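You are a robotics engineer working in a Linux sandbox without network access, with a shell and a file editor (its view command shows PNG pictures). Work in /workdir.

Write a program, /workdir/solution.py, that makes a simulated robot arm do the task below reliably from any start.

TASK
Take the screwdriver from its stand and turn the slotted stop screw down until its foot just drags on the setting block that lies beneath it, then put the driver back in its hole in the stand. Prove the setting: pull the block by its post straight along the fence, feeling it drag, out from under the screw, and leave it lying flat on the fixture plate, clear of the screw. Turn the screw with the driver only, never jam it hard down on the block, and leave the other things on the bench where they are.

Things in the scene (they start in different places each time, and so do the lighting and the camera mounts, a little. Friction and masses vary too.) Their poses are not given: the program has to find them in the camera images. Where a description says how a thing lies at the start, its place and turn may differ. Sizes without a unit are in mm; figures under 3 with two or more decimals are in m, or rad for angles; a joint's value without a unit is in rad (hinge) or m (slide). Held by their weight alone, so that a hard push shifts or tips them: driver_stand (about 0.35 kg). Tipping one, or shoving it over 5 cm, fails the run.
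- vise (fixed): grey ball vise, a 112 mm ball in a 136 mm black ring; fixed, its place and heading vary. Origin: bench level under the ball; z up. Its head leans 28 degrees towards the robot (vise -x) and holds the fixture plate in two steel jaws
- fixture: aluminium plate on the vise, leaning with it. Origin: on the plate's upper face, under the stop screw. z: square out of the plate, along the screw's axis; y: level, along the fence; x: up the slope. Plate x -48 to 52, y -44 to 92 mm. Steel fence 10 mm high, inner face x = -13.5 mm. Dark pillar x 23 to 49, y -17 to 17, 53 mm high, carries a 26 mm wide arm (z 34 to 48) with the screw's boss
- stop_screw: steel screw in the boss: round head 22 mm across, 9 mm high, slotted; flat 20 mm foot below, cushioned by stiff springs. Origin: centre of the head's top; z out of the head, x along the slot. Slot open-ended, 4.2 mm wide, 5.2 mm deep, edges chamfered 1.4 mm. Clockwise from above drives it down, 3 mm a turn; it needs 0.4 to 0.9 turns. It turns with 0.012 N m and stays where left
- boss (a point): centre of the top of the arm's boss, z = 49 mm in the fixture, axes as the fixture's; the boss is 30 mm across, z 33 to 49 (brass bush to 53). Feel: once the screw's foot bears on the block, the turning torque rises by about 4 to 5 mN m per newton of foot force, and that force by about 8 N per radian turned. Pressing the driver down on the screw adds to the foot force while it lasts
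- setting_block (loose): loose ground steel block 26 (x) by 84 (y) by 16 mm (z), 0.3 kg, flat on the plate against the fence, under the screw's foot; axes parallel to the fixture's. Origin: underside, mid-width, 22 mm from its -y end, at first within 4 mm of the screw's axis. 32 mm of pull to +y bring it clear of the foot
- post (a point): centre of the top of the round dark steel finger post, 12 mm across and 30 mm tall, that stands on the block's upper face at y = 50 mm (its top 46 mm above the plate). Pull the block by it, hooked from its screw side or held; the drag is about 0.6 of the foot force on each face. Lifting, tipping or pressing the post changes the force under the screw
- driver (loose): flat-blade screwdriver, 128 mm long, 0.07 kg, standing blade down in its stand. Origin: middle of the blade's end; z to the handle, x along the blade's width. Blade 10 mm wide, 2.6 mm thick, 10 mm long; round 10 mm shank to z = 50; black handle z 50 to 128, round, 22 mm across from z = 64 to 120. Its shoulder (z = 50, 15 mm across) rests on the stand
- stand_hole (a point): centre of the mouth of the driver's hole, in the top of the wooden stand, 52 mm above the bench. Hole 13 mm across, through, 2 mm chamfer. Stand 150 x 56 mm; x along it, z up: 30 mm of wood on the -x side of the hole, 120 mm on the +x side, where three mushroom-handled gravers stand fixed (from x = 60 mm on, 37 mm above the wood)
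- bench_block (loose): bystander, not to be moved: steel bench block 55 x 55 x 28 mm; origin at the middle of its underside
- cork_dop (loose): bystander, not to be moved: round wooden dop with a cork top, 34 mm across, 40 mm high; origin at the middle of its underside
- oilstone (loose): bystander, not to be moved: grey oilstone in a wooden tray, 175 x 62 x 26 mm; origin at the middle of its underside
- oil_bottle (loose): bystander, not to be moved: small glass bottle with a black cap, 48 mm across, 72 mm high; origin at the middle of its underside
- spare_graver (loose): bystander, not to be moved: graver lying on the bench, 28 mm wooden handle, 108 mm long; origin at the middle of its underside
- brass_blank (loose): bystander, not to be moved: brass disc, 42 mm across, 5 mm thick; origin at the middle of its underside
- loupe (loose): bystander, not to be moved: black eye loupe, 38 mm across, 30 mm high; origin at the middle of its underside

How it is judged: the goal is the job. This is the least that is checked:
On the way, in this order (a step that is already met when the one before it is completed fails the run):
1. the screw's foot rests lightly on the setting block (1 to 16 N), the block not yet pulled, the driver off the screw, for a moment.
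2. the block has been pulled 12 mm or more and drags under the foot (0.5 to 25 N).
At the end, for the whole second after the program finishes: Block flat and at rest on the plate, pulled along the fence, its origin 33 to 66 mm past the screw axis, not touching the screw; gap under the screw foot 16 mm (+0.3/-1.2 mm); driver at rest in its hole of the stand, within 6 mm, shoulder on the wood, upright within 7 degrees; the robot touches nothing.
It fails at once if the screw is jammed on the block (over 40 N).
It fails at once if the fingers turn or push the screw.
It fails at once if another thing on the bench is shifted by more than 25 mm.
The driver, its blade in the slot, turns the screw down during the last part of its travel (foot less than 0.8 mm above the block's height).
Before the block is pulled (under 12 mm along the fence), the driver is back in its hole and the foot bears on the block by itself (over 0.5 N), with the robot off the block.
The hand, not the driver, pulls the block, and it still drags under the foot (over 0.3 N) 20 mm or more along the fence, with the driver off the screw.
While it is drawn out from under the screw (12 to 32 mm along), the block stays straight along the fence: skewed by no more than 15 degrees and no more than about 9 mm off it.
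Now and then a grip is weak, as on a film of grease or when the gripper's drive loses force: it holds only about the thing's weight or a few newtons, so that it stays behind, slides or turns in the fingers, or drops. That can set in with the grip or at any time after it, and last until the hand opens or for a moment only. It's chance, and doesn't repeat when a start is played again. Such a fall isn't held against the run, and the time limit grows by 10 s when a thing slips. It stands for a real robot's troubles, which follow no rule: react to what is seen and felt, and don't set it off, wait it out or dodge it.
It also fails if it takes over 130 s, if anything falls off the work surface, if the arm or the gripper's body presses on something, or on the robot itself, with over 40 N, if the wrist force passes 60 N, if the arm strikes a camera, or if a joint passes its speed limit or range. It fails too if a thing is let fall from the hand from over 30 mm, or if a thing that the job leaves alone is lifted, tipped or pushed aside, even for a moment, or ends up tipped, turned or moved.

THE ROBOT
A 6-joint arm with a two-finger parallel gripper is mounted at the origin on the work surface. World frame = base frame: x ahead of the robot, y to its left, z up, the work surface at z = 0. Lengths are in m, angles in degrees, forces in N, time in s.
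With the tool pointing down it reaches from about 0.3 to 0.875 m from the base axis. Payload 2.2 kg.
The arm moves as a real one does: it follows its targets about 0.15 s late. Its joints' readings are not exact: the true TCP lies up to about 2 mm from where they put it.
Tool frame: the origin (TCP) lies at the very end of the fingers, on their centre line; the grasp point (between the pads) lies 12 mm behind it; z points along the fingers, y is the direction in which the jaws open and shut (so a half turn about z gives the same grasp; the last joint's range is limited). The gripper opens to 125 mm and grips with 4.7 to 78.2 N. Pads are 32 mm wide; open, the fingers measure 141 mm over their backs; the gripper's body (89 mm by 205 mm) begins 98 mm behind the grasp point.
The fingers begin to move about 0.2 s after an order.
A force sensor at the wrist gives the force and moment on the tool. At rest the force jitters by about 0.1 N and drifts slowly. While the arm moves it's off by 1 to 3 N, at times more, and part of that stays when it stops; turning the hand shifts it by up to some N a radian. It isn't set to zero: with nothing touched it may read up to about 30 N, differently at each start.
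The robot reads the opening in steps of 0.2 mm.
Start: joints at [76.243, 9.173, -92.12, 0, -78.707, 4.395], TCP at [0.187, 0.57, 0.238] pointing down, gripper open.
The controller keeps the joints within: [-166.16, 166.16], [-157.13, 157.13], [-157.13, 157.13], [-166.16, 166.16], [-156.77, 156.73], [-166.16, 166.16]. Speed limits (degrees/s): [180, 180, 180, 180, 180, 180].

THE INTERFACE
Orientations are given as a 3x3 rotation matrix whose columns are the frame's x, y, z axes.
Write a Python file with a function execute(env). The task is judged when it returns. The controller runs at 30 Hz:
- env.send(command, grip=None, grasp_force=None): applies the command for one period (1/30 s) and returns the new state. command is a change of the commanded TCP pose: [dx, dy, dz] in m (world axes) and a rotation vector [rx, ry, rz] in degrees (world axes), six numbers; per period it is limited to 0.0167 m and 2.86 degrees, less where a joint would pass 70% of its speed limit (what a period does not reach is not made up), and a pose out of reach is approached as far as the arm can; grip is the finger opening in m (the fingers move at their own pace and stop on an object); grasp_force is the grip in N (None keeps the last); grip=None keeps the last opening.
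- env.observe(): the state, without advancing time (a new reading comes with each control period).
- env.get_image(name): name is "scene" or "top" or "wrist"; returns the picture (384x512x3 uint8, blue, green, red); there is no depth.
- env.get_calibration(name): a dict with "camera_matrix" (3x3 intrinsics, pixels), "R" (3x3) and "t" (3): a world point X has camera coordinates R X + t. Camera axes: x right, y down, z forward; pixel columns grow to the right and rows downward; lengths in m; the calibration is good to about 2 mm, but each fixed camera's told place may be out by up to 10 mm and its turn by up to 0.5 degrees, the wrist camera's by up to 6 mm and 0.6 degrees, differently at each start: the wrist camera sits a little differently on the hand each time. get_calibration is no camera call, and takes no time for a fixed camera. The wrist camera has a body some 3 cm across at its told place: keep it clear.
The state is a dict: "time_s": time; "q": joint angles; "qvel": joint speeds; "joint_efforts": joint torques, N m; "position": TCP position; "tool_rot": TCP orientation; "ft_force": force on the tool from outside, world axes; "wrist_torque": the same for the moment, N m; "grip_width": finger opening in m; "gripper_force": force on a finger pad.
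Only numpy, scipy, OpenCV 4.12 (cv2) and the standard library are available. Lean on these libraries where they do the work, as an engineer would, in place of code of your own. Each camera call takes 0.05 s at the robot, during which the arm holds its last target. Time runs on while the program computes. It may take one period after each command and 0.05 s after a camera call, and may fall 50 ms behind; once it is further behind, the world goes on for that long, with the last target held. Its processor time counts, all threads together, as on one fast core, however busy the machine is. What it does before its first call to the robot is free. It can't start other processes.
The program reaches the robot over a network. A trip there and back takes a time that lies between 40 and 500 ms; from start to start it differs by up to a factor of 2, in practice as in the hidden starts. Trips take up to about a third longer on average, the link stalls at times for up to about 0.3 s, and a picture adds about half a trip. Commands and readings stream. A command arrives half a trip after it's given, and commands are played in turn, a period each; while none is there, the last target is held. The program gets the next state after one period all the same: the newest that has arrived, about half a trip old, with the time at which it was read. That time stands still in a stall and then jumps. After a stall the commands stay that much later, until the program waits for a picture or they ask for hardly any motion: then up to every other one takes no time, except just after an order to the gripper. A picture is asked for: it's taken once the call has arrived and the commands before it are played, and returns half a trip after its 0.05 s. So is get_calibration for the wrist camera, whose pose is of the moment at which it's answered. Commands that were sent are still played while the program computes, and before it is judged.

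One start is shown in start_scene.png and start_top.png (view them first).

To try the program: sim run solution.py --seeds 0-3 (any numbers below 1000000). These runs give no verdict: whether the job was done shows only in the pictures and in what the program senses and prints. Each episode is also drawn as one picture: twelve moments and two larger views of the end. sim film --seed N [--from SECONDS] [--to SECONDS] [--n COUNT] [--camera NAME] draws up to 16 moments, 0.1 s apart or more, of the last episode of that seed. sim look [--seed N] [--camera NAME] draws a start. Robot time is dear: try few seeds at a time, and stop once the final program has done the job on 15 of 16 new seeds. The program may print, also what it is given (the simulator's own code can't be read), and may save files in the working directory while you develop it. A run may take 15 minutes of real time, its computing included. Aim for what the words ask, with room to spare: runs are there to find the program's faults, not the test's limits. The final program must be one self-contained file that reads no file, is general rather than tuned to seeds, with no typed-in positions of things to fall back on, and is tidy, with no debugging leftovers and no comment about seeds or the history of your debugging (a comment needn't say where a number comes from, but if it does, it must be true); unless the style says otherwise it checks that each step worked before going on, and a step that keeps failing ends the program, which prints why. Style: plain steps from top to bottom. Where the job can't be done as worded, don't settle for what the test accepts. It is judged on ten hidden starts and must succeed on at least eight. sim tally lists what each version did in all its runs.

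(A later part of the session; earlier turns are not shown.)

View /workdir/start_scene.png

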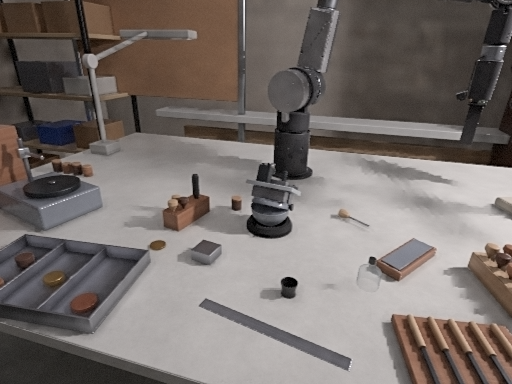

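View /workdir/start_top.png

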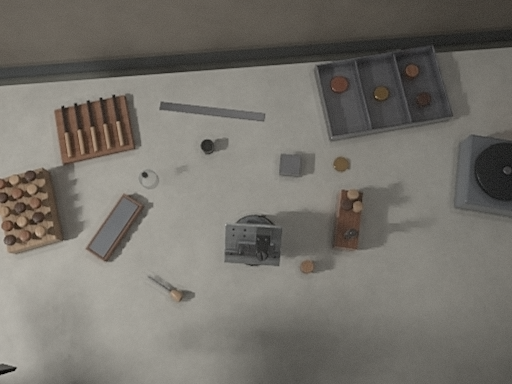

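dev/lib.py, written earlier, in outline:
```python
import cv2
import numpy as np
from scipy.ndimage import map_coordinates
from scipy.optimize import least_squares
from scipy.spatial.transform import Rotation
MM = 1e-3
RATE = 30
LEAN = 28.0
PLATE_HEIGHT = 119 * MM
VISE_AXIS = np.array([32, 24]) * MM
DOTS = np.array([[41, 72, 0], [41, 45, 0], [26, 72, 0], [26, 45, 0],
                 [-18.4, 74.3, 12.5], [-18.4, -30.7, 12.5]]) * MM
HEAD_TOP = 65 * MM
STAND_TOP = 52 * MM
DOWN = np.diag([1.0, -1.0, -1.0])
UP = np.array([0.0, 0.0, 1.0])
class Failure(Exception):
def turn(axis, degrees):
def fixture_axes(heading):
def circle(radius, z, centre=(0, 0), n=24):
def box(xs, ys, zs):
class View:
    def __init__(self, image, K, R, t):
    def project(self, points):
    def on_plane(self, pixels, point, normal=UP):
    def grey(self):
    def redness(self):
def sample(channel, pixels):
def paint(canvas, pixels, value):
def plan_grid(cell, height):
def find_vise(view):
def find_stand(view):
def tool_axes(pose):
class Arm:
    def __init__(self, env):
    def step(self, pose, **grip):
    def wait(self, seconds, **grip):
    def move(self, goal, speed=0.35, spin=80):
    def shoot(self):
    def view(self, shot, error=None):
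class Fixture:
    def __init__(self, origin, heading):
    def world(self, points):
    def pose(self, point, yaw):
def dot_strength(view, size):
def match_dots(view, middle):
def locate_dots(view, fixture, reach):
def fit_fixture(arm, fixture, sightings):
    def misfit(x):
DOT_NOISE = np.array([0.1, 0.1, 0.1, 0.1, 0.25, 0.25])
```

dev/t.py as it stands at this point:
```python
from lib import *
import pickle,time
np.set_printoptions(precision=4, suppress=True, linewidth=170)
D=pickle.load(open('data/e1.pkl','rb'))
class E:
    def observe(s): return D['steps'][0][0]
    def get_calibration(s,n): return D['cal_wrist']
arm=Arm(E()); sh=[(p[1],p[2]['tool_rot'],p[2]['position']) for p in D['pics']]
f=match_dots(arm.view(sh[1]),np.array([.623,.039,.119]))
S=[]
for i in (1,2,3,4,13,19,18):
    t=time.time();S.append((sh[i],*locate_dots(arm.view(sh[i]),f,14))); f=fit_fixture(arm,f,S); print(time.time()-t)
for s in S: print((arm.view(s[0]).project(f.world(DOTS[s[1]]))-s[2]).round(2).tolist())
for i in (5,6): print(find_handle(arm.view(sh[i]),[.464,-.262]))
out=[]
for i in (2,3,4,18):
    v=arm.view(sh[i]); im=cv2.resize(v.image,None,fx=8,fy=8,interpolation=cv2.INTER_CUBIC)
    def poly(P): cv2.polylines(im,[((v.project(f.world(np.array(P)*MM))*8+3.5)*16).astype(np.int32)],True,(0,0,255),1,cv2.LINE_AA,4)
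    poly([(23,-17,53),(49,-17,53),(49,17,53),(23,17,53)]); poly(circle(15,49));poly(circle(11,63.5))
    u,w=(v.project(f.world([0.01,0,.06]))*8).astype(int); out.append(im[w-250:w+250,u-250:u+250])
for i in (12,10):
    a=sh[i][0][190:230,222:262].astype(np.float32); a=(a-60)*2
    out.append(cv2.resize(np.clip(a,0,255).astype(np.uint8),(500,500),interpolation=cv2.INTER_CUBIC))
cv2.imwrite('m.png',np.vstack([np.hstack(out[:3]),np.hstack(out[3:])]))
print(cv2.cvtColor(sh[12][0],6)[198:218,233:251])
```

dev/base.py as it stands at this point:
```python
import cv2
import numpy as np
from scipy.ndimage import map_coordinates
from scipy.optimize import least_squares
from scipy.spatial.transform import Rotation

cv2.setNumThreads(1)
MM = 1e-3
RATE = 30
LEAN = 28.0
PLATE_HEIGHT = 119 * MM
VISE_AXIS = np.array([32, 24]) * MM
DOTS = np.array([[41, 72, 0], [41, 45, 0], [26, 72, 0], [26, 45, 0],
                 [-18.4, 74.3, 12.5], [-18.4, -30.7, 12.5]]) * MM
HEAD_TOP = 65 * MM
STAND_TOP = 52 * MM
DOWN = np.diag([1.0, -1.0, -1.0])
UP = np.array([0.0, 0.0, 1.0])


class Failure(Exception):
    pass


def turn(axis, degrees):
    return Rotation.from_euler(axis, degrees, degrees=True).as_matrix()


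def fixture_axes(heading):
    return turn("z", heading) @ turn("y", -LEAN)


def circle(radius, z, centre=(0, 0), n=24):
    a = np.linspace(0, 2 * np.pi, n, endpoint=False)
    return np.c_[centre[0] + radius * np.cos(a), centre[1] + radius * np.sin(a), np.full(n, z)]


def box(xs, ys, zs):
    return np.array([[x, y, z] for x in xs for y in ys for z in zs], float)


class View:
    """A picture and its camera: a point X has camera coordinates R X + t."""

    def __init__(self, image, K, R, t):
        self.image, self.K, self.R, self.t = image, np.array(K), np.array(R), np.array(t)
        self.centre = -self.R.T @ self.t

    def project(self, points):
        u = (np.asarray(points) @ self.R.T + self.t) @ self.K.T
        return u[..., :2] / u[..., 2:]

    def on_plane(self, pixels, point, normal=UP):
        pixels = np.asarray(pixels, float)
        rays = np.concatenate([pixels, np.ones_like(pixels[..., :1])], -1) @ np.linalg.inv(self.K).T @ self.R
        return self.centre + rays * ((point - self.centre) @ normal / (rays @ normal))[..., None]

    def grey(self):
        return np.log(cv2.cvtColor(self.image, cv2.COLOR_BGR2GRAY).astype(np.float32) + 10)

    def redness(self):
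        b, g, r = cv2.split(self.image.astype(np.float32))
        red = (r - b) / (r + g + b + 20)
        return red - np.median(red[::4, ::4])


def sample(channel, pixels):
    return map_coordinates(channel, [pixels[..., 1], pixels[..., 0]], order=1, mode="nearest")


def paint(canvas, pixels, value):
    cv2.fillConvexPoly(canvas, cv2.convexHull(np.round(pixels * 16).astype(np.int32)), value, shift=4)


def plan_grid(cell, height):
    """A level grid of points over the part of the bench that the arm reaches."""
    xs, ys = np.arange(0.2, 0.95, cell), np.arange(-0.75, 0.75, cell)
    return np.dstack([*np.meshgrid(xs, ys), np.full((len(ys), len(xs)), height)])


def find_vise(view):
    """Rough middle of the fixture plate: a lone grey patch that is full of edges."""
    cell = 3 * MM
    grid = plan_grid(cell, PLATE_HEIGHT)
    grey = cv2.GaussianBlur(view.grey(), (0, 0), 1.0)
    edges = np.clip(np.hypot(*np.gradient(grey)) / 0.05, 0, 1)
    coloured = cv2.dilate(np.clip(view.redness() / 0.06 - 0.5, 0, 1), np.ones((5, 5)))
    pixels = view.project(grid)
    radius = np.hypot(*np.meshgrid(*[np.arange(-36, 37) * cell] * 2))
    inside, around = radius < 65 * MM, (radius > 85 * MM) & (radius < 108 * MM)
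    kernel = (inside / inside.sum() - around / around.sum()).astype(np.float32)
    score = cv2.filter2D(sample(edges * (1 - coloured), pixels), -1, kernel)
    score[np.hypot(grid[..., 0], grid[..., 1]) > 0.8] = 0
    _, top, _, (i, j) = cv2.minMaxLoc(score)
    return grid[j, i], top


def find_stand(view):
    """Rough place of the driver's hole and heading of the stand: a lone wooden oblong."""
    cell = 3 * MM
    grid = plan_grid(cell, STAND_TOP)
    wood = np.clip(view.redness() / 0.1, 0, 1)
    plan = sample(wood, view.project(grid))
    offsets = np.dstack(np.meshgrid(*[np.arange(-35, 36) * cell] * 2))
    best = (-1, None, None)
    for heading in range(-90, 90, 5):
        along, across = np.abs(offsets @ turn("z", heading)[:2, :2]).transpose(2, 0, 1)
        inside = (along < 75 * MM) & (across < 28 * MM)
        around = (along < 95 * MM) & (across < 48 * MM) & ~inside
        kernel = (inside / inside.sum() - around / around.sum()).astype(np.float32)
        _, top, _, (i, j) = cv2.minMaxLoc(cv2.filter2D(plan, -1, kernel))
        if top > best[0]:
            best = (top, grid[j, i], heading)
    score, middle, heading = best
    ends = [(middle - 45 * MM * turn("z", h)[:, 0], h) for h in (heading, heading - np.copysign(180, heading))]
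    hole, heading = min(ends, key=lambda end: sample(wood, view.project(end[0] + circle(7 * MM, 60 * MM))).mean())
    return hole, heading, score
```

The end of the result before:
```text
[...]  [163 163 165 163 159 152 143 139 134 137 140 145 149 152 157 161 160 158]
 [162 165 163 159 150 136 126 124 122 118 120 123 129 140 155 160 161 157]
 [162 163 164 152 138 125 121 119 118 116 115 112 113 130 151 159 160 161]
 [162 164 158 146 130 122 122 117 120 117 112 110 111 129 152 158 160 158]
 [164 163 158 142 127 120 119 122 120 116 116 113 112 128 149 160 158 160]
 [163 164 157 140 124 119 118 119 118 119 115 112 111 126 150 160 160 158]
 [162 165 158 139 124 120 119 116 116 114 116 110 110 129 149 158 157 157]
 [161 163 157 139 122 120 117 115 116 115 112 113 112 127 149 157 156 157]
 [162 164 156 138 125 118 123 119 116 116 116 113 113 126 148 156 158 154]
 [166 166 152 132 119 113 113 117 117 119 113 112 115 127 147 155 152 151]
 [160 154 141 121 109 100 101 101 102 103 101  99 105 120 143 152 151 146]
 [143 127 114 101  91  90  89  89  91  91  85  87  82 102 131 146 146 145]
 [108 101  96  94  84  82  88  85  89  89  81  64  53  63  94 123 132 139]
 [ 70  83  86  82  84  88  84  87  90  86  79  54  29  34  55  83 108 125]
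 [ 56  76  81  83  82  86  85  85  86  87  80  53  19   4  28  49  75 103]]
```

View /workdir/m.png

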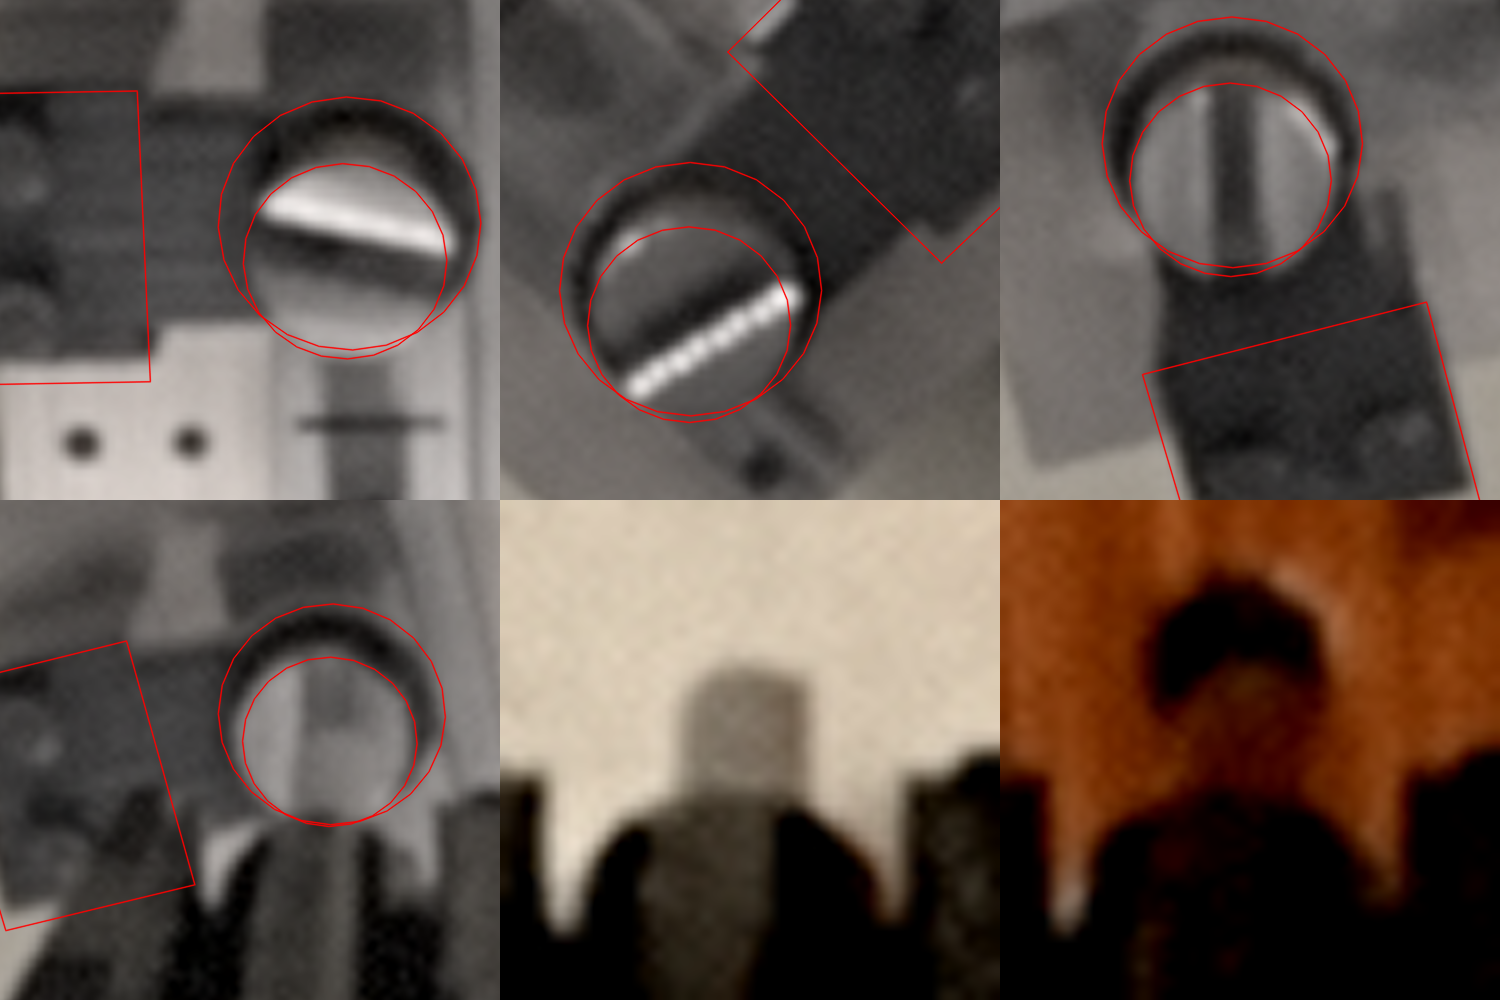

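```bash
cd /workdir; cat > dev/vis2.py <<'E'


def slot_angle(views, fixture):
    """Direction of the slot in the fixture (degrees, modulo 180), and how clearly it shows (0 to 1)."""
    steps = np.arange(-7, 7.1, 0.5) * MM
    x, y = np.meshgrid(steps, steps)
    points = fixture.world(np.dstack([x, y, np.full(x.shape, HEAD_TOP - 1 * MM)]))
    total = 0
    for view in views:
        dy, dx = np.gradient(sample(cv2.GaussianBlur(view.grey(), (0, 0), 0.6), view.project(points)))
        squares = ((dx + 1j * dy) ** 2)[np.hypot(x, y) < 6.5 * MM]
        total += squares.sum() / np.abs(squares).sum() / len(views)
    return np.degrees(np.angle(-total)) / 2, abs(total)


def find_tip(view, length):
    """Match the outline of shank and blade against plain bench; view is in the tool frame."""
    zoom = 6
    expected = view.project([0, 0, length])
    corner = np.round(expected).astype(int) - [16, 34]
    patch = view.grey()[corner[1]:corner[1] + 56, corner[0]:corner[0] + 33]
    patch = cv2.resize(np.exp(patch), None, fx=zoom, fy=zoom, interpolation=cv2.INTER_CUBIC)
    anchor = np.array([9, 11]) * zoom
    shank = np.vstack([circle(5 * MM, length - 10 * MM), circle(5 * MM, length - 50 * MM)])
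    blade = box((-5 * MM, 5 * MM), (-1.3 * MM, 1.3 * MM), (length, length - 10 * MM))
    best = (-1, None, None); sc=[]
    for angle in range(0, 180, 5):
        sketch = np.ones((14 * zoom, 18 * zoom), np.float32)
        for part in (shank, blade @ turn("z", angle).T):
            paint(sketch, (view.project(part) - expected) * zoom + anchor, 0)
        score = cv2.matchTemplate(patch, cv2.GaussianBlur(sketch, (0, 0), 0.85 * zoom), cv2.TM_CCOEFF_NORMED)
        _, top, _, place = cv2.minMaxLoc(score); sc.append(top)
        if top > best[0]:
            best = (top, corner + (place + anchor + 0.5) / zoom - 0.5, angle)
    print(np.round(sc,3))
    return best
E
cat dev/base.py dev/mid.py dev/vis2.py > dev/lib.py; sed -i 's/^HEAD_TOP = 65/HEAD_TOP = 63.5/' dev/lib.py; cat > dev/t.py <<'E'
from lib import *
import pickle,time
np.set_printoptions(precision=4, suppress=True, linewidth=170)
D=pickle.load(open('data/e1.pkl','rb'))
class E:
    def observe(s): return D['steps'][0][0]
    def get_calibration(s,n): return D['cal_wrist']
arm=Arm(E()); sh=[(p[1],p[2]['tool_rot'],p[2]['position']) for p in D['pics']]
f=match_dots(arm.view(sh[1]),np.array([.623,.039,.119]))
S=[]
for i in (1,2,3,4):
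    t=time.time();S.append((sh[i],*locate_dots(arm.view(sh[i]),f,14))); f=fit_fixture(arm,f,S)
for i in (1,2,3,4,18,19): print(slot_angle([arm.view(sh[i])],f))
v=arm.view((sh[12][0],np.eye(3),np.zeros(3)))
t=time.time(); b=find_tip(v,.072); print(b,time.time()-t, v.on_plane(b[1],[0,0,.072]))
for i in (16,17,18):
    d=f.axes.T@sh[i][1]@turn('z',b[2])[:,0]; print(np.degrees(np.arctan2(d[1],d[0])))
for r,z in((11,120),(8,128),(9,128)): print(v.project([-r*MM,0,.072-z*MM]))
print(cv2.cvtColor(sh[12][0],6)[268:284,232:246])
E
python3 dev/t.py
```

```text
fit [0.5994 0.0133 0.1187] -16.06 [0.   0.46 1.69] [ 0.01 -0.12  0.03] [-0.01  0.  ] 3.6 [0, 1, 2, 3, 4, 5]
fit [0.6042 0.0141 0.1189] -15.99 [2.36 1.78 0.48] [-0.5  -0.35  0.15] [ 0.01 -0.   -0.02  0.06] 16.3 [0, 1, 2, 3, 4, 5]
fit [0.6036 0.0135 0.1199] -16.03 [3.   4.38 0.23] [-0.11 -0.44  0.09] [-0.27 -0.08  0.03 -0.03  0.24  0.17] 25.6 [0, 1, 2, 3, 4, 5]
fit [0.6038 0.0131 0.1201] -16.0 [2.4  4.9  0.25] [-0.08 -0.39  0.09] [-0.36 -0.1   0.61 -0.05  0.12 -0.12 -0.28  0.39] 34.9 [0, 1, 2, 3, 4, 5]
(np.float32(-12.808628), np.float32(0.97006357))
(np.float32(-14.196703), np.float32(0.95722944))
(np.float32(-14.065076), np.float32(0.96370083))
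(np.float32(-13.091326), np.float32(0.9692786))
(np.float32(68.09988), np.float32(0.5417846))
(np.float32(77.43338), np.float32(0.7738634))
[0.939 0.941 0.94  0.941 0.944 0.948 0.953 0.959 0.964 0.972 0.975 0.979 0.983 0.986 0.988 0.987 0.988 0.988 0.986 0.984 0.981 0.975 0.975 0.972 0.97  0.968 0.963 0.96
 0.955 0.952 0.948 0.947 0.944 0.941 0.941 0.94 ]
(0.9882740378379822, array([241.4167, 205.25  ]), 80) 0.04332756996154785 [ 0.0005 -0.0001  0.072 ]
104.67983537489374
169.75366362046506
175.64246926333172
[237.7    276.0388]
[237.2306 278.1674]
[237.2367 279.8131]
[[ 18  14  18   6   8   6  13  20  18  10  15   9  12  20]
 [ 10   3   8  11   0  13   5   6  10   2   6  23  22  16]
 [ 16   1   8  17   0   8   8   0  15  16  14  24  21  20]
 [ 14  13   6  12   8  10  14  15   3  19  21  15  25  21]
 [  7   8  16   8  18  12  15  11   7  10  18  18  25  19]
 [ 15   3   5   8  12  19  16  10  15  19  21  18  25  23]
 [ 13   8   6  12  14  23   6  15  13  10  23  30  42  57]
 [ 51  39  30  31  29  24  26  24  22  36  54  79  95 111]
 [117 101  99  91  78  61  54  53  73  87 110 134 146 154]
 [156 151 150 146 131 121 114 114 126 142 155 161 169 166]
 [167 167 169 167 163 157 155 156 160 165 167 169 166 163]
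 [165 168 167 170 167 167 164 166 166 168 166 166 165 165]
 [166 165 165 164 166 163 165 167 164 165 164 165 163 165]
 [164 164 162 163 164 165 167 165 163 162 161 162 163 164]
 [165 165 163 166 166 163 162 163 162 162 161 160 161 161]
 [164 165 164 164 165 164 165 163 162 161 161 160 160 161]]
```

```bash
cd /workdir; cat > solution.py <<'E'
"""Set the stop screw on the setting block with the screwdriver, then prove the setting.

Lengths are in m and angles in degrees. A pose is [x, y, z, tilt x, tilt y, yaw]: the tool
points down, is turned by yaw about the vertical, then tilted by a level rotation vector.
"""
import cv2
import numpy as np
from scipy.ndimage import map_coordinates
from scipy.optimize import least_squares
from scipy.spatial.transform import Rotation

MM = 1e-3
RATE = 30
UP = np.array([0.0, 0.0, 1.0])
DOWN = np.diag([1.0, -1.0, -1.0])
START_POSE = np.array([0.1869, 0.5702, 0.2385, 0, 0, 71.848])
WRIST_RANGE = 159.0

# The fixture. DOTS are its four black holes and two fence screws.
LEAN = 28.0
PLATE_HEIGHT = 119.5 * MM
DOTS = np.array([[41, 72, 0], [41, 45, 0], [26, 72, 0], [26, 45, 0],
                 [-18.4, 74.3, 12.5], [-18.4, -30.7, 12.5]]) * MM
DOT_NOISE = np.array([0.1, 0.1, 0.1, 0.1, 0.35, 0.35])
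HEAD_TOP = 63.5 * MM
PITCH = 3 * MM / 360
BLADE_DEPTH = 4.2 * MM
SLOT_PLAY = 9.0

# The feel of the screw.
FREE_TORQUE = 0.012
TORQUE_PER_NEWTON = 0.0045
NEWTONS_PER_DEGREE = np.radians(8.0)
FOOT_AIM, FOOT_LOW, FOOT_HIGH = 6.0, 4.0, 10.0

# The driver and its stand.
STAND_TOP = 52 * MM
REACH = 72 * MM
GRIP_FORCE = 70.0


class Failure(Exception):
    """A step could not be done."""


# ---------------------------------------------------------------- geometry

def turn(axis, degrees):
    return Rotation.from_euler(axis, degrees, degrees=True).as_matrix()


def half_turns_off(degrees):
    return (degrees + 90) % 180 - 90


def circle(radius, z):
    angles = np.linspace(0, 2 * np.pi, 24, endpoint=False)
    return np.c_[radius * np.cos(angles), radius * np.sin(angles), np.full(24, z)]


def box(xs, ys, zs):
    return np.array([[x, y, z] for x in xs for y in ys for z in zs])


def level_grid(xs, ys, z):
    return np.dstack([*np.meshgrid(xs, ys), np.full((len(ys), len(xs)), z)])


def tool_axes(pose):
    return Rotation.from_rotvec([pose[3], pose[4], 0], degrees=True).as_matrix() @ turn("z", pose[5]) @ DOWN


def placing(point, pose):
    """The pose that brings a point of the tool frame to where pose has the TCP."""
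    return np.r_[pose[:3] - tool_axes(pose) @ point, pose[3:]]


def raised(pose, height):
    return pose + [0, 0, height, 0, 0, 0]


class Fixture:
    def __init__(self, origin, heading):
        self.origin, self.heading = np.array(origin), heading
        self.axes = turn("z", heading) @ turn("y", -LEAN)

    def world(self, points):
        return self.origin + np.asarray(points) @ self.axes.T

    def local(self, point):
        return (point - self.origin) @ self.axes

    def pose(self, point, yaw):
        """The tool at a point of the fixture, square to the plate."""
        return np.r_[self.world(point), -LEAN * self.axes[:2, 1], yaw]


class View:
    """A picture and its camera: a point X has camera coordinates R X + t."""

    def __init__(self, image, K, R, t):
        self.image, self.K, self.R, self.t = image, np.array(K), np.array(R), np.array(t)
        self.centre = -self.R.T @ self.t

    def project(self, points):
        u = (np.asarray(points) @ self.R.T + self.t) @ self.K.T
        return u[..., :2] / u[..., 2:]

    def at_height(self, pixel, z):
        ray = self.R.T @ np.linalg.solve(self.K, [*pixel, 1])
        return self.centre + ray * (z - self.centre[2]) / ray[2]

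    def grey(self):
        return cv2.cvtColor(self.image, cv2.COLOR_BGR2GRAY).astype(np.float32)

    def log_grey(self):
        return np.log(self.grey() + 10)

    def redness(self):
        blue, green, red = cv2.split(self.image.astype(np.float32))
        tint = (red - blue) / (red + green + blue + 20)
        return tint - np.median(tint[::4, ::4])


# ---------------------------------------------------------------- the robot

class Arm:
    """Keeps the commanded pose, the wrist sensor's readings and the wrist camera's mount."""

    def __init__(self, env):
        self.env = env
        self.pose = START_POSE.copy()
        told = env.get_calibration("wrist")
        self.state = env.observe()
        self.K = told["camera_matrix"]
        self.told_mount = (told["R"] @ self.state["tool_rot"], told["R"] @ self.state["position"] + told["t"])
        self.mount_error = np.zeros(6)
        self.wrenches, self.gravity = [], []
        self.weight_model, self.zero = np.zeros((2, 6)), np.zeros(6)

    def step(self, pose, **grip):
        change = Rotation.from_matrix(tool_axes(pose) @ tool_axes(self.pose).T).as_rotvec(degrees=True)
        self.state = self.env.send(np.r_[pose[:3] - self.pose[:3], change], **grip)
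        self.pose = np.array(pose)
        R = self.state["tool_rot"]
        self.wrenches.append(np.r_[self.state["ft_force"] @ R, self.state["wrist_torque"] @ R])
        self.gravity.append(-R[2, :2])

    def wait(self, seconds, **grip):
        for _ in range(round(seconds * RATE)):
            self.step(self.pose, **grip)

    def move(self, goal, speed=0.35, spin=82):
        start, way = self.pose, goal - self.pose
        cruise = max(np.linalg.norm(way[:3]) / speed, np.linalg.norm(way[3:]) / spin) * RATE
        ramp = int(np.clip(np.sqrt(9 * cruise), 2, 10))
        profile = np.convolve(np.ones(int(cruise) + 1), np.ones(ramp))
        for share in np.cumsum(profile) / profile.sum():
            self.step(start + share * way)

    def advance(self, goal, speed, limit):
        """Move slowly to goal. Return the TCP's place if the push on the tool passes limit first."""
        start = self.pose
        count = int(np.linalg.norm(goal[:3] - start[:3]) / speed * RATE) + 1
        for i in range(1, count + 13):
            self.step(start + min(i / count, 1) * (goal - start))
            if self.push() > limit:
                return self.state["position"]
        return None

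    def learn_weight(self, since):
        """Fit how the hand's own weight shows in the sensor as the tilted hand rolls."""
        gravity = np.array(self.gravity[since:])
        terms = np.c_[gravity, np.ones(len(gravity))]
        self.weight_model = np.linalg.lstsq(terms, np.array(self.wrenches[since:]), rcond=None)[0][:2]

    def wrench(self, count):
        """Force and moment in the tool frame, averaged over the last readings."""
        return np.mean(self.wrenches[-count:] - self.gravity[-count:] @ self.weight_model, axis=0) - self.zero

    def tare(self, seconds=0.3):
        self.wait(0.45 + seconds)
        self.zero = self.zero + self.wrench(round(seconds * RATE))

    def push(self, count=3):
        return -self.wrench(count)[2]

    def torque(self, count):
        return -self.wrench(count)[5]

    def shoot(self, settle=0.3):
        self.wait(settle)
        image = self.env.get_image("wrist")
        self.state = self.env.observe()
        return image, self.state["tool_rot"], self.state["position"]

    def view(self, shot, mount_error=None):
        image, R, position = shot
        error = self.mount_error if mount_error is None else mount_error
        tweak = Rotation.from_rotvec(error[3:]).as_matrix()
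        rotation = tweak @ self.told_mount[0] @ R.T
        return View(image, self.K, rotation, tweak @ (self.told_mount[1] + error[:3]) - rotation @ position)

    def hand_view(self, shot):
        """The same picture with its camera given in the tool frame."""
        return self.view((shot[0], np.eye(3), np.zeros(3)))

    def holds(self):
        return self.state["grip_width"] > 12 * MM


# ---------------------------------------------------------------- seeing

def sample(channel, pixels):
    return map_coordinates(channel, [pixels[..., 1], pixels[..., 0]], order=1, mode="nearest")


def best_patch(plan, inside, around):
    """Where the mean of plan over one mask most exceeds its mean over another: (excess, index)."""
    kernel = (inside / inside.sum() - around / around.sum()).astype(np.float32)
    _, excess, _, (column, row) = cv2.minMaxLoc(cv2.filter2D(plan, -1, kernel))
    return excess, (row, column)


def bench_grid(cell, z):
    return level_grid(np.arange(0.2, 0.95, cell), np.arange(-0.75, 0.75, cell), z)


def find_vise(view):
    """Rough middle of the fixture plate: a lone grey patch that is full of edges."""
    cell = 3 * MM
    grid = bench_grid(cell, PLATE_HEIGHT)
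    edges = np.clip(np.hypot(*np.gradient(cv2.GaussianBlur(view.log_grey(), (0, 0), 1.0))) / 0.05, 0, 1)
    coloured = cv2.dilate(np.clip(view.redness() / 0.06 - 0.5, 0, 1), np.ones((5, 5)))
    plan = sample(edges * (1 - coloured), view.project(grid))
    plan[np.hypot(grid[..., 0], grid[..., 1]) > 0.8] = 0
    radius = np.hypot(*np.meshgrid(*[np.arange(-36, 37) * cell] * 2))
    score, index = best_patch(plan, radius < 65 * MM, (radius > 85 * MM) & (radius < 108 * MM))
    if score < 0.3:
        raise Failure("the top camera does not show the vise")
    return grid[index]


def find_stand(view):
    """Rough place of the driver's hole and heading of the stand: a lone wooden oblong."""
    cell = 3 * MM
    grid = bench_grid(cell, STAND_TOP)
    wood = np.clip(view.redness() / 0.1, 0, 1)
    plan = sample(wood, view.project(grid))
    offsets = np.dstack(np.meshgrid(*[np.arange(-35, 36) * cell] * 2))
    matches = []
    for heading in range(-90, 90, 5):
        along, across = np.abs(offsets @ turn("z", heading)[:2, :2]).transpose(2, 0, 1)
        inside = (along < 75 * MM) & (across < 28 * MM)
        matches.append((*best_patch(plan, inside, (along < 95 * MM) & (across < 48 * MM) & ~inside), heading))
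    score, index, heading = max(matches)
    if score < 0.4:
        raise Failure("the top camera does not show the driver's stand")
    # The hole is at the end where the black handle hides the wood.
    ends = [grid[index] + side * 45 * MM * turn("z", heading)[:, 0] for side in (-1, 1)]
    return min(ends, key=lambda end: sample(wood, view.project(end + circle(7 * MM, 60 * MM))).mean()), heading


def find_handle(view, hole):
    """The hole's place from the handle seen from above, a disc on the wood; None if there is none."""
    cell = 0.4 * MM
    steps = np.arange(-110, 111) * cell
    grid = level_grid(hole[0] + steps, hole[1] + steps, STAND_TOP + 70 * MM)
    plan = 1 - sample(np.clip(view.redness() / 0.15, 0, 1), view.project(grid))
    radius = np.hypot(*np.meshgrid(*[np.arange(-35, 36) * cell] * 2))
    score, index = best_patch(plan, radius < 11 * MM, (radius >= 11 * MM) & (radius < 14 * MM))
    return np.r_[grid[index][:2], STAND_TOP] if score > 0.4 else None


def dot_strength(view):
    """How much each pixel looks like the middle of a small dark dot."""
    smooth = cv2.GaussianBlur(view.log_grey(), (0, 0), 1.4)
    xx, yy, xy = (cv2.Sobel(smooth, cv2.CV_32F, *order, scale=0.5) for order in ((2, 0), (0, 2), (1, 1)))
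    return np.maximum((xx + yy) / 2 - np.hypot((xx - yy) / 2, xy), 0)


def match_dots(view, middle):
    """Search places and headings near middle for the fixture whose dots the picture shows."""
    strength = np.sqrt(np.minimum(cv2.GaussianBlur(dot_strength(view), (0, 0), 1.0), 0.04))
    steps = np.arange(-45, 46, 1.25) * MM
    shifts = level_grid(steps, steps, 0).reshape(-1, 3)
    matches = []
    for heading in np.arange(-42, 42.1, 1.5):
        guess = Fixture(Fixture(middle, heading).world([-2 * MM, -24 * MM, 0]), heading)
        scores = sample(strength, view.project(shifts[:, None] + guess.world(DOTS))).mean(axis=1)
        matches.append((scores.max(), Fixture(guess.origin + shifts[scores.argmax()], heading)))
    return max(matches, key=lambda match: match[0])[1]


def locate_dots(view, fixture):
    """Indices and sub-pixel places of the dots seen near where they are expected."""
    grey, strength = view.log_grey(), dot_strength(view)
    expected = view.project(fixture.world(DOTS))
    shifts = np.dstack(np.meshgrid(*[np.arange(-16, 16.1, 0.5)] * 2)).reshape(-1, 2)
    scores = np.sqrt(np.minimum(sample(strength, shifts[:, None] + expected), 0.1)).sum(axis=1)
    blobs = cv2.GaussianBlur(grey, (0, 0), 3.0) - cv2.GaussianBlur(grey, (0, 0), 1.3)
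    found, places = [], []
    for index, pixel in enumerate(expected + shifts[scores.argmax()]):
        patch = cv2.getRectSubPix(blobs, (7, 7), tuple(np.round(pixel)))
        patch = cv2.resize(patch, None, fx=15, fy=15, interpolation=cv2.INTER_LANCZOS4)
        place = np.round(pixel) + (np.array(cv2.minMaxLoc(patch)[3]) - 52) / 15
        if np.linalg.norm(place - pixel) < 2 and sample(strength, place[None])[0] > 0.015:
            found.append(index)
            places.append(place)
    return found, np.array(places)


def fit_fixture(arm, fixture, sightings):
    """Adjust the fixture's pose and the wrist camera's mount to all sightings of the dots."""
    def misfit(x):
        trial, mount, jitters = Fixture(x[:3], x[3]), x[4:10], x[10:].reshape(-1, 2)
        terms = [[(x[2] - PLATE_HEIGHT) / (1.5 * MM)], mount[:3] / (3.5 * MM), mount[3:] / 0.006, x[10:] / 0.4]
        for (shot, found, places), jitter in zip(sightings, jitters):
            errors = arm.view(shot, mount).project(trial.world(DOTS[found])) + jitter - places
            terms.append((errors / DOT_NOISE[found, None]).ravel())
        return np.concatenate(terms)

    x = np.r_[fixture.origin, fixture.heading, arm.mount_error, np.zeros(2 * len(sightings))]
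    x = least_squares(misfit, x, method="lm").x
    x = least_squares(misfit, x, x_scale="jac", loss="soft_l1", f_scale=2, max_nfev=15).x
    arm.mount_error = x[4:10]
    return Fixture(x[:3], x[3])


def find_slot(view, fixture):
    """Direction of the slot in the fixture, modulo 180: the way the head's stripes run."""
    steps = np.arange(-7, 7.1, 0.5) * MM
    grid = level_grid(steps, steps, HEAD_TOP - 1 * MM)
    smooth = cv2.GaussianBlur(view.log_grey(), (0, 0), 0.6)
    dy, dx = np.gradient(sample(smooth, view.project(fixture.world(grid))))
    squares = ((dx + 1j * dy) ** 2)[np.hypot(grid[..., 0], grid[..., 1]) < 6.5 * MM]
    note("slot", np.degrees(np.angle(-squares.sum())) / 2, abs(squares.sum()) / np.abs(squares).sum())
    return float(np.degrees(np.angle(-squares.sum())) / 2)


def find_handle_end(hand_view):
    """Picture row at which the held handle's upper end shows between the fingers."""
    line = hand_view.project(np.linspace([-7, 0, -66], [-7, 0, 10], 400) * MM)
    rows = np.arange(line[-1, 1], line[0, 1], 0.1)
    columns = np.interp(rows, line[::-1, 1], line[::-1, 0])
    smooth = cv2.GaussianBlur(hand_view.grey(), (0, 0), sigmaX=2.0, sigmaY=0.7)
    profile = sample(smooth, np.c_[columns, rows])
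    return rows[10 + np.argmax(profile[20:] - profile[:-20])]


def find_tip(hand_view):
    """Match the outline of shank and blade against the bench: (score, tip pixel, blade angle)."""
    zoom = 6
    expected = hand_view.project([0, 0, REACH])
    corner = np.round(expected).astype(int) - [16, 40]
    patch = hand_view.grey()[corner[1]:corner[1] + 52, corner[0]:corner[0] + 33]
    patch = cv2.resize(patch, None, fx=zoom, fy=zoom, interpolation=cv2.INTER_CUBIC)
    anchor = np.array([9, 11]) * zoom
    shank = np.vstack([circle(5 * MM, REACH - 10 * MM), circle(5 * MM, REACH - 50 * MM)])
    blade = box((-5 * MM, 5 * MM), (-1.3 * MM, 1.3 * MM), (REACH, REACH - 10 * MM))
    matches = []
    for angle in range(0, 180, 4):
        sketch = np.ones((14 * zoom, 18 * zoom), np.float32)
        for part in (shank, blade @ turn("z", angle).T):
            outline = (hand_view.project(part) - expected) * zoom + anchor
            cv2.fillConvexPoly(sketch, cv2.convexHull(np.round(outline * 16).astype(np.int32)), 0, shift=4)
        scores = cv2.matchTemplate(patch, cv2.GaussianBlur(sketch, (0, 0), 0.85 * zoom), cv2.TM_CCOEFF_NORMED)
        _, score, _, place = cv2.minMaxLoc(scores)
        matches.append((score, corner + (place + anchor + 0.5) / zoom - 0.5, angle))
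    return max(matches, key=lambda match: match[0])


# ---------------------------------------------------------------- the steps

def survey_fixture(arm, middle):
    """Locate the fixture from views around the screw; these also calibrate camera and sensor."""
    arm.move(arm.pose + [0.04, -0.04, 0.08, 0, 0, -8])
    arm.move(Fixture(middle, 0).pose([0, -20 * MM, 190 * MM], 0))
    shot = arm.shoot()
    fixture = match_dots(arm.view(shot), middle)
    sightings = [(shot, *locate_dots(arm.view(shot), fixture))]
    if len(sightings[0][1]) < 5:
        raise Failure("the wrist camera does not show the fixture's holes")
    fixture = fit_fixture(arm, fixture, sightings)
    for number, wrist in enumerate((125, 5, -115)):
        arm.move(fixture.pose([0, 0, 100 * MM], fixture.heading + 0 * wrist + wrist_zero(arm, fixture) - fixture.heading - wrist))
        shot = arm.shoot()
        if number == 0:
            since = len(arm.wrenches)
        found, places = locate_dots(arm.view(shot), fixture)
        note("dots", found, arm.state["q"])
        if len(found) >= 4:
            sightings.append((shot, found, places))
            fixture = fit_fixture(arm, fixture, sightings)
    if len(sightings) < 3:
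        raise Failure("the fixture's holes were seen from too few sides")
    arm.learn_weight(since)
    note("fixture", fixture.origin, fixture.heading, arm.mount_error[:3] * 1000, np.degrees(arm.mount_error[3:]))
    return fixture
E
python3 - <<'E'
import numpy as np
from scipy.spatial.transform import Rotation as R
from scipy.optimize import least_squares
import sys; sys.path.insert(0,'/workdir')
from solution import *
def fk(q):
    r=R.identity(); p=0
    for a,s,x,o in zip('zyyzyz',(1,1,-1,1,-1,1),np.radians(q),[(0,0,.3396),(0,0,.4041),(0,.0159,0),(0,0,.5444),(0,-.0618,0),(0,0,.3934)]): r=r*R.from_euler(a,s*x); p=p+r.apply(o)
    return p,r.as_matrix()@np.diag([-1,-1,1])
def ik(pose,q0):
    T=tool_axes(pose)
    return least_squares(lambda q:np.r_[fk(q)[0]-pose[:3],R.from_matrix(fk(q)[1]@T.T).as_rotvec()*.3],q0).x
for o in ((.52,0,.12),(.52,.13,.12),(.62,-.03,.12),(.62,.13,.12)):
  for h in (-20,0,20):
    f=Fixture(o,h)
    print(o,h)
    for p in ((0,0,.1),(0,0,.135),(-.07,0,.17),(0,.04,.024),(0,.1,.024)):
        q=ik(f.pose(p,h),[10,-20,-128,-10,-47,20]); print('   ',p,q.round(0),round(q[5]+h,1))
E
```

```text
(0.52, 0, 0.12) -20
    (0, 0, 0.1) [  22.  -33. -139.  -23.  -55.   52.] 32.1
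    (0, 0, 0.135) [  24.  -37. -137.  -22.  -61.   52.] 32.1
    (-0.07, 0, 0.17) [  37.  -50. -144.  -25.  -71.   62.] 42.4
    (0, 0.04, 0.024) [  23.  -19. -137.  -27.  -44.   60.] 39.9
    (0, 0.1, 0.024) [  29.  -12. -132.  -30.  -45.   68.] 47.7
(0.52, 0, 0.12) 0
    (0, 0, 0.1) [   9.  -38. -140.   -5.  -51.   11.] 11.5
    (0, 0, 0.135) [  10.  -43. -139.   -5.  -57.   12.] 11.5
    (-0.07, 0, 0.17) [  14.  -61. -147.   -7.  -67.   15.] 14.7
    (0, 0.04, 0.024) [  15.  -26. -140.  -11.  -39.   22.] 21.9
    (0, 0.1, 0.024) [  24.  -24. -140.  -18.  -40.   36.] 35.7
(0.52, 0, 0.12) 20
    (0, 0, 0.1) [  -7.  -33. -134.   15.  -54.  -33.] -12.8
    (0, 0, 0.135) [  -8.  -37. -133.   15.  -59.  -33.] -12.9
    (-0.07, 0, 0.17) [ -17.  -50. -139.   18.  -68.  -41.] -20.8
    (0, 0.04, 0.024) [   3.  -27. -138.   12.  -42.  -24.] -4.4
    (0, 0.1, 0.024) [  14.  -31. -142.    4.  -41.   -9.] 11.2
(0.52, 0.13, 0.12) -20
    (0, 0, 0.1) [  41.  -23. -133.  -29.  -59.   73.] 53.2
    (0, 0, 0.135) [  43.  -26. -131.  -28.  -64.   73.] 53.1
    (-0.07, 0, 0.17) [  55.  -32. -136.  -29.  -71.   83.] 63.4
    (0, 0.04, 0.024) [  39.   -9. -130.  -32.  -49.   78.] 58.2
    (0, 0.1, 0.024) [  43.   -2. -123.  -33.  -50.   82.] 62.3
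(0.52, 0.13, 0.12) 0
    (0, 0, 0.1) [  32.  -32. -138.  -18.  -52.   41.] 40.5
    (0, 0, 0.135) [  34.  -37. -137.  -18.  -57.   41.] 40.5
    (-0.07, 0, 0.17) [  44.  -51. -144.  -21.  -67.   49.] 48.9
    (0, 0.04, 0.024) [  34.  -19. -137.  -24.  -41.   49.] 49.3
    (0, 0.1, 0.024) [  41.  -13. -133.  -27.  -42.   59.] 58.7
(0.52, 0.13, 0.12) 20
    (0, 0, 0.1) [  18.  -34. -137.    1.  -50.   -2.] 17.6
    (0, 0, 0.135) [  18.  -39. -136.    1.  -55.   -2.] 17.6
    (-0.07, 0, 0.17) [  17.  -56. -144.    1.  -64.   -3.] 17.0
    (0, 0.04, 0.024) [  25.  -24. -138.   -4.  -38.    8.] 27.6
    (0, 0.1, 0.024) [  35.  -23. -139.  -11.  -38.   22.] 42.4
(0.62, -0.03, 0.12) -20
    (0, 0, 0.1) [  13.  -16. -127.  -20.  -47.   44.] 23.9
    (0, 0, 0.135) [  14.  -20. -127.  -20.  -52.   44.] 23.5
    (-0.07, 0, 0.17) [  22.  -32. -135.  -22.  -58.   51.] 30.5
    (0, 0.04, 0.024) [  14.   -4. -125.  -25.  -39.   51.] 31.5
    (0, 0.1, 0.024) [  20.    1. -120.  -28.  -40.   59.] 38.6
(0.62, -0.03, 0.12) 0
    (0, 0, 0.1) [   2.  -19. -127.   -2.  -44.    3.] 3.2
    (0, 0, 0.135) [   2.  -23. -127.   -2.  -49.    3.] 3.2
    (-0.07, 0, 0.17) [   3.  -38. -136.   -2.  -54.    4.] 3.8
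    (0, 0.04, 0.024) [   8.   -9. -127.   -6.  -34.   12.] 11.8
    (0, 0.1, 0.024) [  15.   -8. -127.  -13.  -35.   24.] 24.0
(0.62, -0.03, 0.12) 20
    (0, 0, 0.1) [  -9.  -14. -121.   18.  -50.  -38.] -17.9
    (0, 0, 0.135) [ -10.  -18. -121.   17.  -54.  -38.] -17.6
    (-0.07, 0, 0.17) [ -17.  -28. -128.   19.  -59.  -44.] -24.1
    (0, 0.04, 0.024) [  -2.   -8. -124.   16.  -39.  -32.] -12.5
    (0, 0.1, 0.024) [   6.  -12. -128.   11.  -38.  -21.] -1.0
(0.62, 0.13, 0.12) -20
    (0, 0, 0.1) [  32.   -9. -121.  -28.  -53.   67.] 46.6
    (0, 0, 0.135) [  34.  -12. -121.  -27.  -57.   66.] 46.2
    (-0.07, 0, 0.17) [  43.  -19. -127.  -28.  -62.   74.] 54.4
    (0, 0.04, 0.024) [  32.    3. -118.  -31.  -45.   72.] 51.5
    (0, 0.1, 0.024) [  36.   10. -111.  -32.  -47.   75.] 55.0
(0.62, 0.13, 0.12) 0
    (0, 0, 0.1) [  25.  -16. -126.  -16.  -45.   34.] 33.5
    (0, 0, 0.135) [  26.  -20. -126.  -15.  -50.   33.] 33.1
    (-0.07, 0, 0.17) [  32.  -33. -135.  -17.  -55.   39.] 38.8
    (0, 0.04, 0.024) [  27.   -4. -124.  -21.  -36.   42.] 41.6
    (0, 0.1, 0.024) [  33.   -0. -121.  -25.  -38.   50.] 50.0
(0.62, 0.13, 0.12) 20
    (0, 0, 0.1) [  14.  -16. -124.    4.  -44.   -9.] 11.4
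    (0, 0, 0.135) [  13.  -20. -124.    4.  -49.   -9.] 11.4
    (-0.07, 0, 0.17) [  12.  -34. -133.    5.  -53.  -10.] 9.8
    (0, 0.04, 0.024) [  19.   -7. -125.    0.  -34.   -1.] 19.2
    (0, 0.1, 0.024) [  27.   -8. -126.   -6.  -34.   12.] 31.7
```

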